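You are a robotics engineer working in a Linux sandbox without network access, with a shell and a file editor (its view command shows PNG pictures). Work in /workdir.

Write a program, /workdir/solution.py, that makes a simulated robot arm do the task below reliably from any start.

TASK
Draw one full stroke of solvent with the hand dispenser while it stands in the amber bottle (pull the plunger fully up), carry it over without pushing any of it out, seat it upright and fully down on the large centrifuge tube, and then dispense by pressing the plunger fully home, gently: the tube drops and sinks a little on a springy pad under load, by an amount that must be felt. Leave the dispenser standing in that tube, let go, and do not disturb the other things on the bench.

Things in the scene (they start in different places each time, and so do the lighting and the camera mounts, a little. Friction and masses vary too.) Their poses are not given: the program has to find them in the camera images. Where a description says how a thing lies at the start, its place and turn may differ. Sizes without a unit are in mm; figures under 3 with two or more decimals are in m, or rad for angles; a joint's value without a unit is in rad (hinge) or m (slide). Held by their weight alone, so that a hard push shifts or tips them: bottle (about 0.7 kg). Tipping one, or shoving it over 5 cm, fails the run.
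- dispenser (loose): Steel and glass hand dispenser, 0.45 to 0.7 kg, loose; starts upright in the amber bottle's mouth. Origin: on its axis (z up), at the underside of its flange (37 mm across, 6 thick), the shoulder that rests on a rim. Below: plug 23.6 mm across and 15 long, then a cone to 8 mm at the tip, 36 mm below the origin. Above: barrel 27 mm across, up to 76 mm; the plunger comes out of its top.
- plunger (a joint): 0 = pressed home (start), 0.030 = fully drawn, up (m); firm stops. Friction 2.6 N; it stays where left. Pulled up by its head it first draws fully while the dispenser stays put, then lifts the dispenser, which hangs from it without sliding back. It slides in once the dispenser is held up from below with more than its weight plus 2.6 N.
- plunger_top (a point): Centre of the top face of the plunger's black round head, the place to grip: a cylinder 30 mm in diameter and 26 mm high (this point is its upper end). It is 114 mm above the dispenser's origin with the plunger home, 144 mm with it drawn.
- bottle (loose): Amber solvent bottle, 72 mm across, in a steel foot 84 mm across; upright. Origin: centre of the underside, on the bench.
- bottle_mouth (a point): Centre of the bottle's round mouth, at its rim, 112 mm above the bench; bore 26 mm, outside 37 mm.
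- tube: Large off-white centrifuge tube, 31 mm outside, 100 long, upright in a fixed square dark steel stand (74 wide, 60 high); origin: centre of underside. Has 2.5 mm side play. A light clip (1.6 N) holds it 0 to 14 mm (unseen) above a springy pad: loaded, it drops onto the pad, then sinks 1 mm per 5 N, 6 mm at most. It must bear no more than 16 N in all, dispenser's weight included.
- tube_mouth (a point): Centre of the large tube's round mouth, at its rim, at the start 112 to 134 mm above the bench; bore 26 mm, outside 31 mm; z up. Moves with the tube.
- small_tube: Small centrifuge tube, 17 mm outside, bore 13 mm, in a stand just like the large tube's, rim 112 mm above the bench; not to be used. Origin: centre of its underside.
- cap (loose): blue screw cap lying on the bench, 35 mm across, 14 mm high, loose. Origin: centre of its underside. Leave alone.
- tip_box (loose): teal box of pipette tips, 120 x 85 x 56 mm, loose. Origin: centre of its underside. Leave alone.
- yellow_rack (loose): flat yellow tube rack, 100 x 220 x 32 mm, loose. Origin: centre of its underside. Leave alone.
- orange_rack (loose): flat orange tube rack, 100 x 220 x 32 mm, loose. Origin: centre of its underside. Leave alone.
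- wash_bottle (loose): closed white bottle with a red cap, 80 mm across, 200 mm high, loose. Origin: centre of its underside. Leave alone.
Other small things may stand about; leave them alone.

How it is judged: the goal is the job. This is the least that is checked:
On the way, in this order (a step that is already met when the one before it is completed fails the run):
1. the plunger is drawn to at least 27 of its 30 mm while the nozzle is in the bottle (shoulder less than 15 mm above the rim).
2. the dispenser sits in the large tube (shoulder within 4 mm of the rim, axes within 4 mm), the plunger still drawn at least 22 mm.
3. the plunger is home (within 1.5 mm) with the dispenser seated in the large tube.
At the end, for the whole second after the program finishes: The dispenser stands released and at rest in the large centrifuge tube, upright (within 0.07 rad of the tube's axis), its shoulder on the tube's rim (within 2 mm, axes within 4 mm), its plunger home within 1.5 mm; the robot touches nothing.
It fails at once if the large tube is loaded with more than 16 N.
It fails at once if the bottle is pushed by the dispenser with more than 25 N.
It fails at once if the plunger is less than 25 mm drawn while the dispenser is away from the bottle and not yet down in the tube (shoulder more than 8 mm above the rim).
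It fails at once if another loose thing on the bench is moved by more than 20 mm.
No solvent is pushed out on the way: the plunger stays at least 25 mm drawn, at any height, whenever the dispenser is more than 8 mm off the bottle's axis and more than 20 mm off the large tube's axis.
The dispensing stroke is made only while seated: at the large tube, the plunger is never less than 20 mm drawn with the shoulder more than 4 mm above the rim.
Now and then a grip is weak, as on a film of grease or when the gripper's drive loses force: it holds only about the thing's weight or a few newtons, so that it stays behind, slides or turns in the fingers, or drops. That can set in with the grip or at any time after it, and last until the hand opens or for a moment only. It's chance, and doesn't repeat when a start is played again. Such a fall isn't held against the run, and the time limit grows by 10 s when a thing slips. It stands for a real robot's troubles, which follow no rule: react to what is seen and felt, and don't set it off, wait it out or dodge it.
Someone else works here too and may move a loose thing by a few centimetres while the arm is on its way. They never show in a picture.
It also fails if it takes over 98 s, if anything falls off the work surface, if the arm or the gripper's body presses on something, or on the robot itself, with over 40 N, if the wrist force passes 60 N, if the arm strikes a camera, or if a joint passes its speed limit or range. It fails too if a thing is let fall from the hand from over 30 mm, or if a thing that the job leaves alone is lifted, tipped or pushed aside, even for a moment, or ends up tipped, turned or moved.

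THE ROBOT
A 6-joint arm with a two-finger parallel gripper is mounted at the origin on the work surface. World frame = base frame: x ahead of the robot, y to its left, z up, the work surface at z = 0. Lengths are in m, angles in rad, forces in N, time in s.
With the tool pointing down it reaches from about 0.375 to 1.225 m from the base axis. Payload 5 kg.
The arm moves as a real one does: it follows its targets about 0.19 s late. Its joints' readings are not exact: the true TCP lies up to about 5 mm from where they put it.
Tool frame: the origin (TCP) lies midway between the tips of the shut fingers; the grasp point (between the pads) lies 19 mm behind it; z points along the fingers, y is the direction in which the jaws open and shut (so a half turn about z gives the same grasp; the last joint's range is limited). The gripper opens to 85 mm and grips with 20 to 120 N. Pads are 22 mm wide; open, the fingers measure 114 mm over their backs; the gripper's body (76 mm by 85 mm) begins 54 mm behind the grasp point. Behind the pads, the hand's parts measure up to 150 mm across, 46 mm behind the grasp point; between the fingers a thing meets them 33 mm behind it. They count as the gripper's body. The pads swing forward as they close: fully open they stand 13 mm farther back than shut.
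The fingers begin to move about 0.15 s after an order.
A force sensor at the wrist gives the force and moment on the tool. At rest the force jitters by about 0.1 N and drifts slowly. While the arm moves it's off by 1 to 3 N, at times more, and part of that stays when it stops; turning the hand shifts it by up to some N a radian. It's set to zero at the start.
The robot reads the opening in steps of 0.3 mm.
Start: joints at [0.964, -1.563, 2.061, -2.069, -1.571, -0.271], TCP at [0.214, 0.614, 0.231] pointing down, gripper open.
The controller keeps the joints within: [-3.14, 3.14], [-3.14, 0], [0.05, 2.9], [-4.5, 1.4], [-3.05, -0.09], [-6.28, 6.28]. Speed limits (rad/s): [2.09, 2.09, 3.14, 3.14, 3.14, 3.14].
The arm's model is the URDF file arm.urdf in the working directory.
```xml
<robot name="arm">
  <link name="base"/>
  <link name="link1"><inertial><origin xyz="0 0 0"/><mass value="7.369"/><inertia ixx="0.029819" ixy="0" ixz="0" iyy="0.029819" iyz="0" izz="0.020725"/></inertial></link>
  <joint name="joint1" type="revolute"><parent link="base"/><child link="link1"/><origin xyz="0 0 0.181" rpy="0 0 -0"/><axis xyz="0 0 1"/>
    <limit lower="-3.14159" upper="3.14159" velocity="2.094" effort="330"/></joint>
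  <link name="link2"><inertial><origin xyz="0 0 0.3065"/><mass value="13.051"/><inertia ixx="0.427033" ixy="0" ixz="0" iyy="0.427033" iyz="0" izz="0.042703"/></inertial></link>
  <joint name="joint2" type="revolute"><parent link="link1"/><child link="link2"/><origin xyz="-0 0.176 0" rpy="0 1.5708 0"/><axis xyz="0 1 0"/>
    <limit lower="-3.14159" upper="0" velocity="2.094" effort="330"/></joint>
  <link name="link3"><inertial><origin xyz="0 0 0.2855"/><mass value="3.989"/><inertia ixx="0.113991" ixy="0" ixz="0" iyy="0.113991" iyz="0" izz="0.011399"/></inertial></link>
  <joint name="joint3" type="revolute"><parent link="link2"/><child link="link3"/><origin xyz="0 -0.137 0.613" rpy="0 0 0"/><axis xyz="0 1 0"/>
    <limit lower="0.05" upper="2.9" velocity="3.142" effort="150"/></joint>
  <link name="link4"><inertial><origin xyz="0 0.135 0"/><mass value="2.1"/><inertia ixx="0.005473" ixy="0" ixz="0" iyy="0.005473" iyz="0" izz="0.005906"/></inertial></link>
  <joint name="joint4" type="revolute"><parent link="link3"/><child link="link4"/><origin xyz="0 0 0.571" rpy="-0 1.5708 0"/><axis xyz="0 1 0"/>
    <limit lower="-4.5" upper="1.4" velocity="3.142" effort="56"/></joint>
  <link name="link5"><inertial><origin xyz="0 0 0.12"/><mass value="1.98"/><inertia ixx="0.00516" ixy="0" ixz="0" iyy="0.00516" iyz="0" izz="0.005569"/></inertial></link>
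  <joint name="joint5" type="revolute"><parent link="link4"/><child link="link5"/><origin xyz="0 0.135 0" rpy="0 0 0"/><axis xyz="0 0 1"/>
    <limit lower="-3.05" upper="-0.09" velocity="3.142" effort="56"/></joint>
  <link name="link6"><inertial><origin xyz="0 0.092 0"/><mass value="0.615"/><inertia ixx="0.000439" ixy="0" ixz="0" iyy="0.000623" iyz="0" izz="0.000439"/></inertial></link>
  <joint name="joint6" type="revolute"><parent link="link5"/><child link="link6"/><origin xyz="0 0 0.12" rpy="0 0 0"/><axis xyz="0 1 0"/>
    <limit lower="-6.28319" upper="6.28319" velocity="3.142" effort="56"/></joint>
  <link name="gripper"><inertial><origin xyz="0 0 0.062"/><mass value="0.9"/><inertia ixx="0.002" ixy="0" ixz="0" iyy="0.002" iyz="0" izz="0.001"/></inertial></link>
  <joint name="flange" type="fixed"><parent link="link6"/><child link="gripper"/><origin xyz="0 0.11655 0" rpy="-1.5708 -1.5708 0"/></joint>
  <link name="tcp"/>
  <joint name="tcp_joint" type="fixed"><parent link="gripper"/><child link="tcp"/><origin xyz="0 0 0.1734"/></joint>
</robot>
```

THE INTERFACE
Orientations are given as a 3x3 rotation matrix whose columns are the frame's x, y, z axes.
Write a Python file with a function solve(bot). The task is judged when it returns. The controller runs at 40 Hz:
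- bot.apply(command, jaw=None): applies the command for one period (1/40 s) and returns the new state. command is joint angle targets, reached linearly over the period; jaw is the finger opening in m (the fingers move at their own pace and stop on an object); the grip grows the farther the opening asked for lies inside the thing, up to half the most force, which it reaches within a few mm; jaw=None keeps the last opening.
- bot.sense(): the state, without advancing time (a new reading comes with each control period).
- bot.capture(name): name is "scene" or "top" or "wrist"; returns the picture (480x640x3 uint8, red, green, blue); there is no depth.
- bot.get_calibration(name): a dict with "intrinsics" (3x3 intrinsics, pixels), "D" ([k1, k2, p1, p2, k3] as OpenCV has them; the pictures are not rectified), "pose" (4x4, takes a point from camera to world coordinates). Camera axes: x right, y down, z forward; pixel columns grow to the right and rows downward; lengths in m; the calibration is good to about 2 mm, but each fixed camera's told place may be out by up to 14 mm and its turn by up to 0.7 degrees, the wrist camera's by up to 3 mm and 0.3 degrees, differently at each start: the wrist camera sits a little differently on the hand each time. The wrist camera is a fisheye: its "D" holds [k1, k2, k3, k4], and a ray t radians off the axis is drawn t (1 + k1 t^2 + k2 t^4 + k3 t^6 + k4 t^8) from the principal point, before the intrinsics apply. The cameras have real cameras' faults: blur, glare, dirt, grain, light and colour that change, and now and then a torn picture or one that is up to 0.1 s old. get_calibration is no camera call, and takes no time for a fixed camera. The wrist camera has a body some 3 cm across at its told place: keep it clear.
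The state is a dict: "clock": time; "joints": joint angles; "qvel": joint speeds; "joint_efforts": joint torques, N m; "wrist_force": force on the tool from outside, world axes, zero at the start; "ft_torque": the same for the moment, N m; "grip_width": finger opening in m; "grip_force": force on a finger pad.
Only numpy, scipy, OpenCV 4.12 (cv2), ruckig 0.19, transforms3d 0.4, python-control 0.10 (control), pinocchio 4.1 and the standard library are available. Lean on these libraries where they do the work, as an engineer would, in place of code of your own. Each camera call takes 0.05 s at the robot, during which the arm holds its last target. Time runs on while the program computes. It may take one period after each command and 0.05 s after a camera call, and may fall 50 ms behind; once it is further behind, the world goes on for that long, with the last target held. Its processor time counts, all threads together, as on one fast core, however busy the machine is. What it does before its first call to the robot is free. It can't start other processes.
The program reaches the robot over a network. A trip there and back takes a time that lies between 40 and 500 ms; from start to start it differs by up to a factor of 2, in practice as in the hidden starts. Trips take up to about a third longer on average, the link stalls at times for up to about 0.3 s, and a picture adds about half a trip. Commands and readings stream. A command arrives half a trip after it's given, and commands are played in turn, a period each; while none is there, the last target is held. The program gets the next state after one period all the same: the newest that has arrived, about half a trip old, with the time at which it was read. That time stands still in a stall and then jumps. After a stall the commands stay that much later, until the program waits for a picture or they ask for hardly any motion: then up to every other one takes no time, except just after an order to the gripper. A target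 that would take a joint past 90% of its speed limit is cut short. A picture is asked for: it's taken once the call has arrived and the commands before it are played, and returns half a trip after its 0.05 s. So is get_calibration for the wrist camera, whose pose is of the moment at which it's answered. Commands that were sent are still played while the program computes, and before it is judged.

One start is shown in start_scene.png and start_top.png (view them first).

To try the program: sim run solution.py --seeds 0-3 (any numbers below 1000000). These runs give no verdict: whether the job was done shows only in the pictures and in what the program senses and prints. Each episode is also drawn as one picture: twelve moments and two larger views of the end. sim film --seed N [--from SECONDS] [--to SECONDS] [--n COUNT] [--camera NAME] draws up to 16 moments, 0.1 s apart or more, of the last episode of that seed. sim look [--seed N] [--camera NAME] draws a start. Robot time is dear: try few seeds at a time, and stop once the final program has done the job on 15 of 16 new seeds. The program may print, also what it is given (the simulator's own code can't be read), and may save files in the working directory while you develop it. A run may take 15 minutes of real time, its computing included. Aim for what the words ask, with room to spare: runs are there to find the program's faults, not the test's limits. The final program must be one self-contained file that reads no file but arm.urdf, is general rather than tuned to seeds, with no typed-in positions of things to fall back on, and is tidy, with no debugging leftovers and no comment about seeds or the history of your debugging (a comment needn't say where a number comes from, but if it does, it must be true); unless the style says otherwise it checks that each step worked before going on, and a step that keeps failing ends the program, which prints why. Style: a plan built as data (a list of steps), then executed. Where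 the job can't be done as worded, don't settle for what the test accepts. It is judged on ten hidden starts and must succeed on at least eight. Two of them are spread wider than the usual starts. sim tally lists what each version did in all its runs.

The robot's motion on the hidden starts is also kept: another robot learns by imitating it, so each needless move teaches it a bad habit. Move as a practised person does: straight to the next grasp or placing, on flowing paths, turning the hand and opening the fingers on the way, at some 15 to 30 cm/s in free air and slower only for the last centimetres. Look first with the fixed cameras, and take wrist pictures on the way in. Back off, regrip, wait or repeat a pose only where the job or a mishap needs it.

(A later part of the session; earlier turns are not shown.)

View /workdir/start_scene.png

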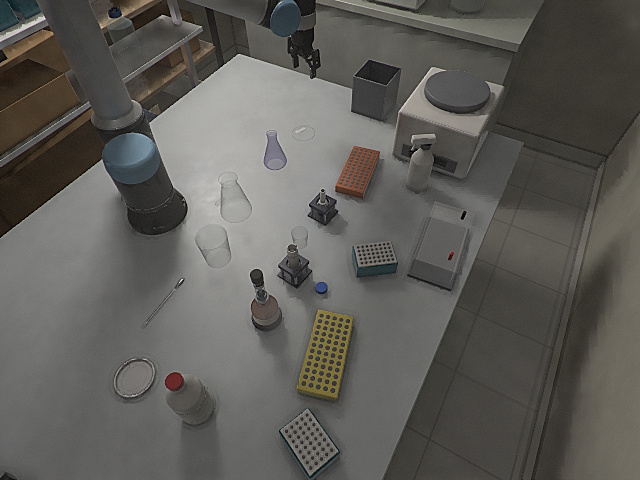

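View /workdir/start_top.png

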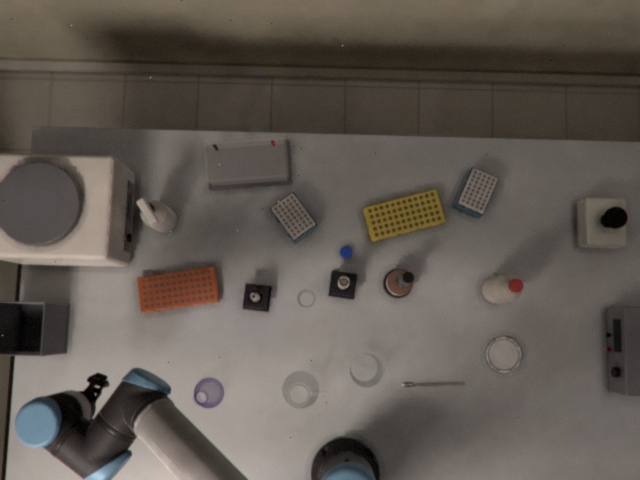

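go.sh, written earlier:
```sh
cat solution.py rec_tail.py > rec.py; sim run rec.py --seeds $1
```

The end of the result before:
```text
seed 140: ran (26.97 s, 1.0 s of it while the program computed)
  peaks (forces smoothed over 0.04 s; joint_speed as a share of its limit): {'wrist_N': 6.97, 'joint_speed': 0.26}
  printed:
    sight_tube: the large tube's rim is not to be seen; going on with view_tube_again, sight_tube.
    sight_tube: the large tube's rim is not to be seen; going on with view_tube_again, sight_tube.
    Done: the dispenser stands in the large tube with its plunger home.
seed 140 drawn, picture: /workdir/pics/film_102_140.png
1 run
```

```bash
cd /workdir; sim run solution.py --seeds 5000-5007 | grep -v printed; sim run solution.py --seeds 5008-5015 | grep -v printed
```

```text
seed 5000: ran (20.68 s, 0.68 s of it while the program computed)
  peaks (forces smoothed over 0.04 s; joint_speed as a share of its limit): {'wrist_N': 6.55, 'joint_speed': 0.29}
    Done: the dispenser stands in the large tube with its plunger home.
seed 5001: ran (21.65 s, 0.68 s of it while the program computed)
  peaks (forces smoothed over 0.04 s; joint_speed as a share of its limit): {'wrist_N': 6.26, 'joint_speed': 0.29}
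    Done: the dispenser stands in the large tube with its plunger home.
seed 5002: ran (22.41 s, 0.57 s of it while the program computed)
  peaks (forces smoothed over 0.04 s; joint_speed as a share of its limit): {'wrist_N': 6.1, 'joint_speed': 0.31}
    Done: the dispenser stands in the large tube with its plunger home.
seed 5003: ran (22.74 s, 0.58 s of it while the program computed)
  peaks (forces smoothed over 0.04 s; joint_speed as a share of its limit): {'wrist_N': 7.04, 'joint_speed': 0.28}
    Done: the dispenser stands in the large tube with its plunger home.
seed 5004: ran (20.52 s, 0.72 s of it while the program computed)
  peaks (forces smoothed over 0.04 s; joint_speed as a share of its limit): {'wrist_N': 6.99, 'joint_speed': 0.31}
    Done: the dispenser stands in the large tube with its plunger home.
seed 5005: ran (23.43 s, 0.64 s of it while the program computed)
  peaks (forces smoothed over 0.04 s; joint_speed as a share of its limit): {'wrist_N': 5.77, 'joint_speed': 0.33}
    Done: the dispenser stands in the large tube with its plunger home.
seed 5006: ran (20.69 s, 0.68 s of it while the program computed)
  peaks (forces smoothed over 0.04 s; joint_speed as a share of its limit): {'wrist_N': 5.78, 'joint_speed': 0.33}
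    Done: the dispenser stands in the large tube with its plunger home.
seed 5007: ran (24.17 s, 0.59 s of it while the program computed)
  peaks (forces smoothed over 0.04 s; joint_speed as a share of its limit): {'wrist_N': 7.07, 'joint_speed': 0.33}
    Done: the dispenser stands in the large tube with its plunger home.
seed 5000 drawn, picture: /workdir/pics/film_110_5000.png
seed 5001 drawn, picture: /workdir/pics/film_110_5001.png
seed 5002 drawn, picture: /workdir/pics/film_110_5002.png
seed 5003 drawn, picture: /workdir/pics/film_110_5003.png
seed 5004 drawn, picture: /workdir/pics/film_110_5004.png
seed 5005 drawn, picture: /workdir/pics/film_110_5005.png
seed 5006 drawn, picture: /workdir/pics/film_110_5006.png
seed 5007 drawn, picture: /workdir/pics/film_110_5007.png
8 run
seed 5008: ran (20.64 s, 0.59 s of it while the program computed)
  peaks (forces smoothed over 0.04 s; joint_speed as a share of its limit): {'wrist_N': 7.16, 'joint_speed': 0.32}
    Done: the dispenser stands in the large tube with its plunger home.
seed 5009: ran (25.35 s, 0.61 s of it while the program computed)
  peaks (forces smoothed over 0.04 s; joint_speed as a share of its limit): {'wrist_N': 5.33, 'joint_speed': 0.28}
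    Done: the dispenser stands in the large tube with its plunger home.
seed 5010: ran (22.61 s, 0.61 s of it while the program computed)
  peaks (forces smoothed over 0.04 s; joint_speed as a share of its limit): {'wrist_N': 5.68, 'joint_speed': 0.27}
    Done: the dispenser stands in the large tube with its plunger home.
seed 5011: ran (20.81 s, 0.57 s of it while the program computed)
  peaks (forces smoothed over 0.04 s; joint_speed as a share of its limit): {'wrist_N': 7.08, 'joint_speed': 0.32}
    Done: the dispenser stands in the large tube with its plunger home.
seed 5012: ran (22.35 s, 0.67 s of it while the program computed)
  peaks (forces smoothed over 0.04 s; joint_speed as a share of its limit): {'wrist_N': 6.26, 'joint_speed': 0.33}
    Done: the dispenser stands in the large tube with its plunger home.
seed 5013: ran (21.31 s, 0.54 s of it while the program computed)
  peaks (forces smoothed over 0.04 s; joint_speed as a share of its limit): {'wrist_N': 5.74, 'joint_speed': 0.34}
    Done: the dispenser stands in the large tube with its plunger home.
seed 5014: ran (21.91 s, 0.54 s of it while the program computed)
  peaks (forces smoothed over 0.04 s; joint_speed as a share of its limit): {'wrist_N': 5.8, 'joint_speed': 0.31}
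    Done: the dispenser stands in the large tube with its plunger home.
seed 5015: ran (21.72 s, 0.61 s of it while the program computed)
  peaks (forces smoothed over 0.04 s; joint_speed as a share of its limit): {'wrist_N': 5.68, 'joint_speed': 0.32}
    Done: the dispenser stands in the large tube with its plunger home.
seed 5008 drawn, picture: /workdir/pics/film_118_5008.png
seed 5009 drawn, picture: /workdir/pics/film_118_5009.png
seed 5010 drawn, picture: /workdir/pics/film_118_5010.png
seed 5011 drawn, picture: /workdir/pics/film_118_5011.png
seed 5012 drawn, picture: /workdir/pics/film_118_5012.png
seed 5013 drawn, picture: /workdir/pics/film_118_5013.png
seed 5014 drawn, picture: /workdir/pics/film_118_5014.png
seed 5015 drawn, picture: /workdir/pics/film_118_5015.png
8 run
```

```bash
cd /workdir; python - <<'E'
import cv2,glob,numpy as np
fs=sorted(glob.glob('pics/film_11*_50*.png'))
T=[]
for f in fs:
    i=cv2.imread(f);T.append(np.hstack([i[790:990,230:410],cv2.resize(i[500:675,990:1148],(180,200))]))
cv2.imwrite('pics/z.png',cv2.resize(np.vstack([np.hstack(T[k:k+4]) for k in range(0,16,4)]),None,fx=1.3,fy=1.3))
E
sim tally | tail -8; mkdir -p dev; mv f_*.py fit.py fx.py m*.py t?.py fv.py load.py plot.py probe*.py rec*.py fault_tail.py grab.py go.sh data old runs dev/; ls
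```

View /workdir/pics/z.png

```text
version 8, f_behind.py: 1 runs, on seeds 120; peak wrist force 7 N, highest fall 0 mm, largest shift of a thing to be left alone 0 mm
version 9, f_slide.py: 1 runs, on seeds 121; peak wrist force 7 N, highest fall 0 mm, largest shift of a thing to be left alone 0 mm
version 10, f_press.py: 1 runs, on seeds 122; peak wrist force 6 N, highest fall 0 mm, largest shift of a thing to be left alone 0 mm
version 11, f_droptube.py: 1 runs, on seeds 123; peak wrist force 6 N, highest fall 6 mm, largest shift of a thing to be left alone 0 mm
version 12, f_moved.py: 1 runs, on seeds 124; peak wrist force 6 N, highest fall 0 mm, largest shift of a thing to be left alone 0 mm
version 13, rec.py: 4 runs, on seeds 130-133; peak wrist force 6 N, highest fall 0 mm, largest shift of a thing to be left alone 59 mm
version 14, f_swap.py: 1 runs, on seeds 140; peak wrist force 7 N, highest fall 0 mm, largest shift of a thing to be left alone 0 mm
version 15, solution.py as it stands: 16 runs, on seeds 5000-5015; peak wrist force 7 N, highest fall 0 mm, largest shift of a thing to be left alone 65 mm
arm.urdf
dev
pics
solution.py
start_scene.png
start_top.png
```

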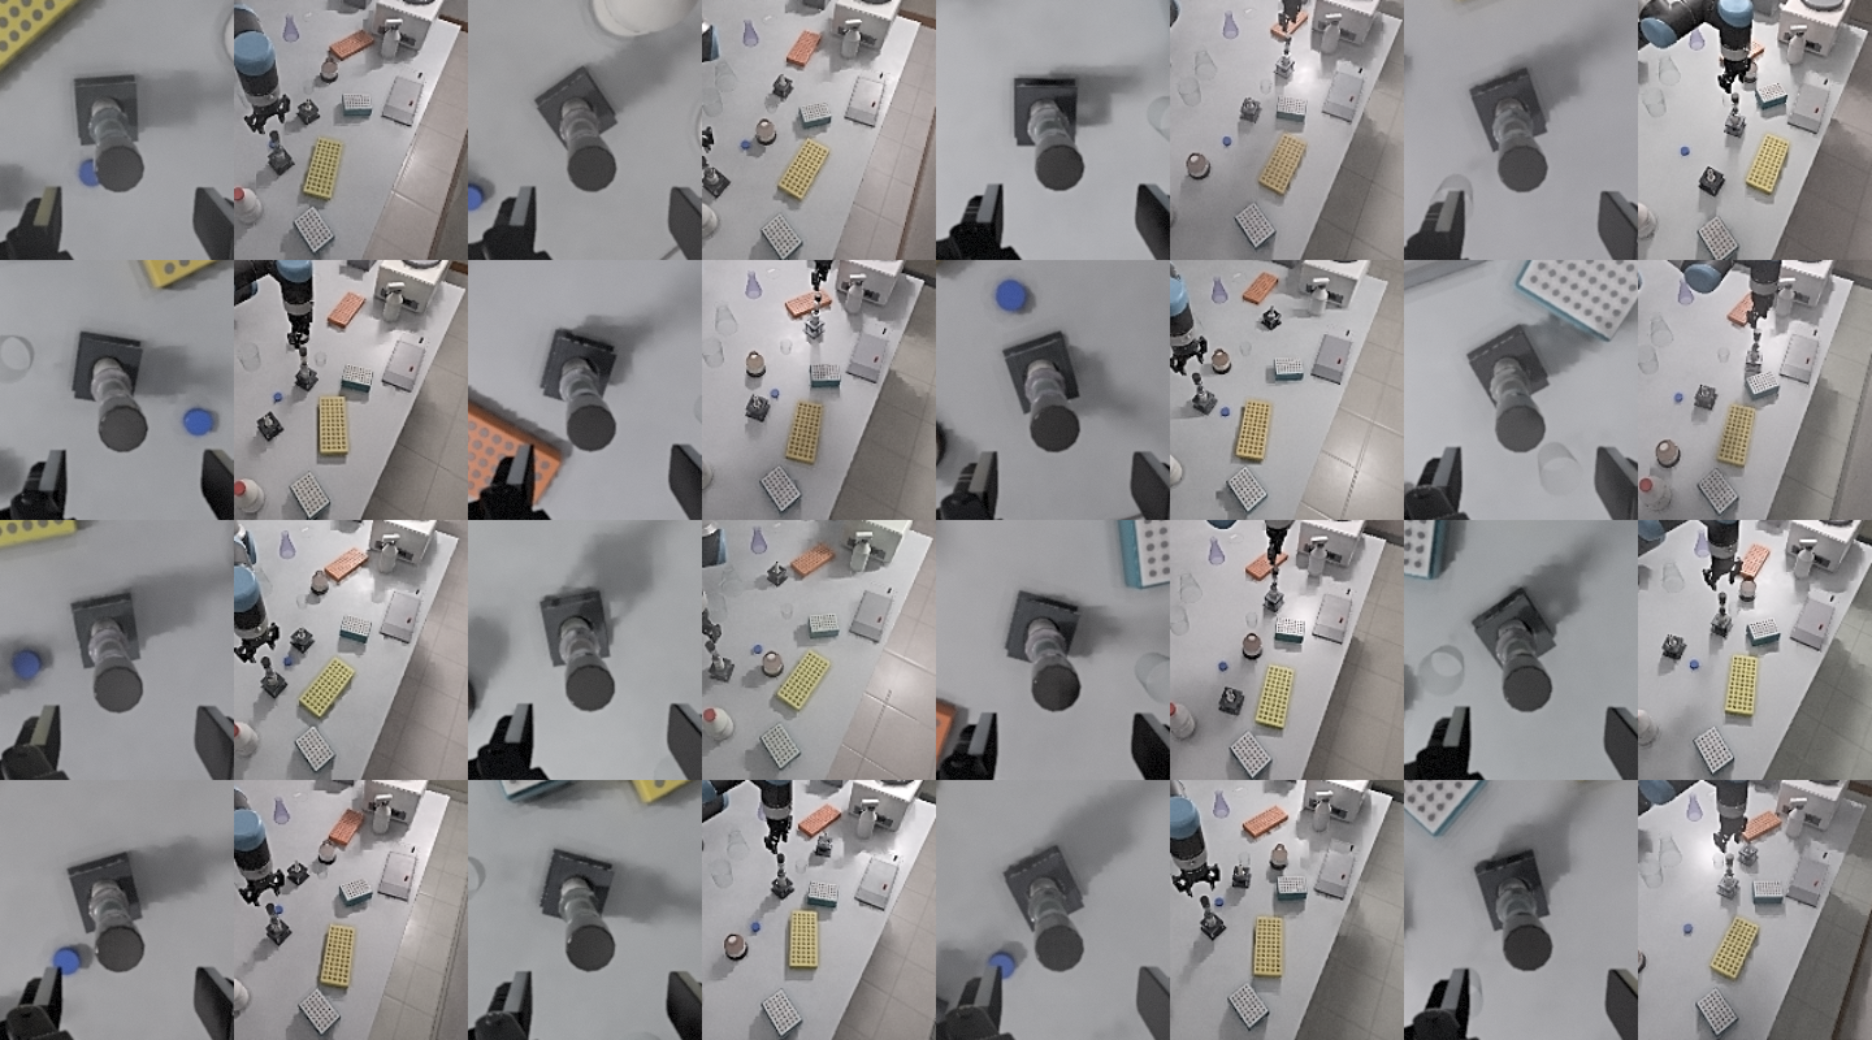

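```bash
cd /workdir; sim tally | head -9; python - <<'E'
import cv2,glob,numpy as np
fs=sorted(glob.glob('pics/film_11*_50*.png'))+sorted(glob.glob('pics/film_*_13[0-3].png'))
T=[]
for f in fs:
    i=cv2.imread(f);a=i[0:225,0:300];b=i[450:675,900:1200]
    o=np.dstack([a.mean(2),a.mean(2),b.mean(2)]).astype(np.uint8)[20:,50:250]
    o=cv2.resize(o,None,fx=1.9,fy=1.9,interpolation=cv2.INTER_CUBIC);cv2.putText(o,f.split('_')[-1][:-4],(5,380),0,.8,(0,255,255),2);T.append(o)
cv2.imwrite('pics/z.png',np.vstack([np.hstack(T[k:k+5]) for k in range(0,20,5)]))
E
```

View /workdir/pics/z.png

```text
versions 1-3: 28 runs
version 4, rec.py: 10 runs, on seeds 2-11; peak wrist force 8 N, highest fall 0 mm, largest shift of a thing to be left alone 42 mm
version 5, rec.py: 4 runs, on seeds 100-103; peak wrist force 7 N, highest fall 0 mm, largest shift of a thing to be left alone 60 mm
version 6, grab.py: 40 runs, on seeds 200-239; peak wrist force 0 N, highest fall 0 mm, largest shift of a thing to be left alone 0 mm
version 7, rec.py: 10 runs, on seeds 103-112; peak wrist force 8 N, highest fall 0 mm, largest shift of a thing to be left alone 60 mm
version 8, f_behind.py: 1 runs, on seeds 120; peak wrist force 7 N, highest fall 0 mm, largest shift of a thing to be left alone 0 mm
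version 9, f_slide.py: 1 runs, on seeds 121; peak wrist force 7 N, highest fall 0 mm, largest shift of a thing to be left alone 0 mm
version 10, f_press.py: 1 runs, on seeds 122; peak wrist force 6 N, highest fall 0 mm, largest shift of a thing to be left alone 0 mm
version 11, f_droptube.py: 1 runs, on seeds 123; peak wrist force 6 N, highest fall 6 mm, largest shift of a thing to be left alone 0 mm
```

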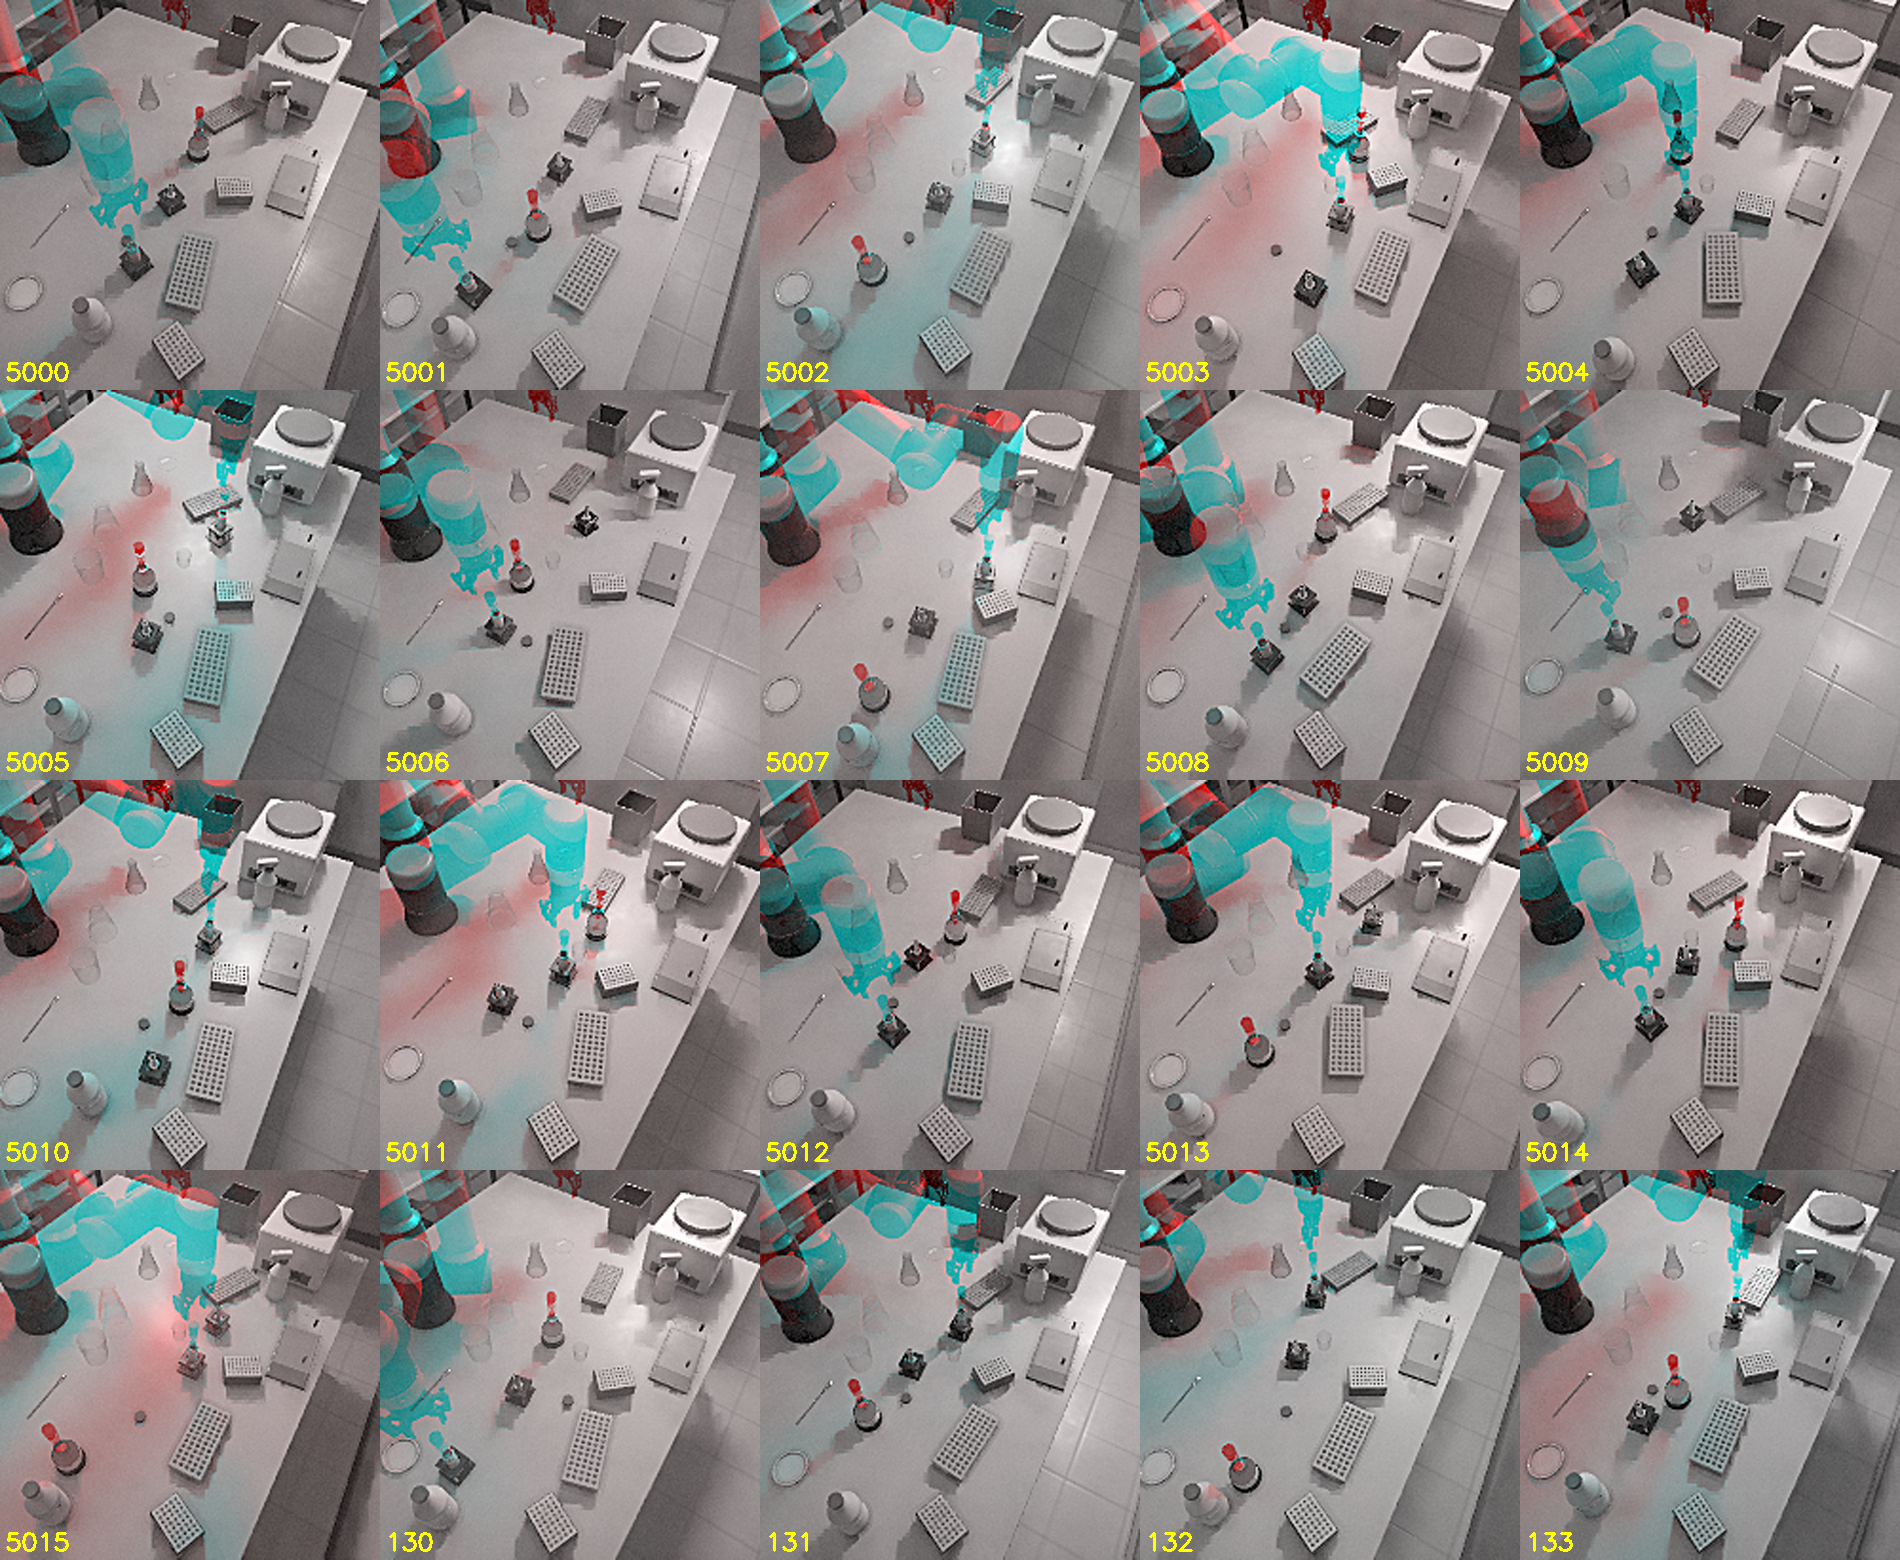

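```bash
cd /workdir; sim film --seed 103 --n 2 --camera top; sim film --seed 103 --n 2 --camera scene; sim film --seed 103 --n 16 --camera top
```

```text
picture: /workdir/pics/part_0_103.png
picture: /workdir/pics/part_1_103.png
picture: /workdir/pics/part_2_103.png
```

View /workdir/pics/part_0_103.png

View /workdir/pics/part_1_103.png

View /workdir/pics/part_2_103.png

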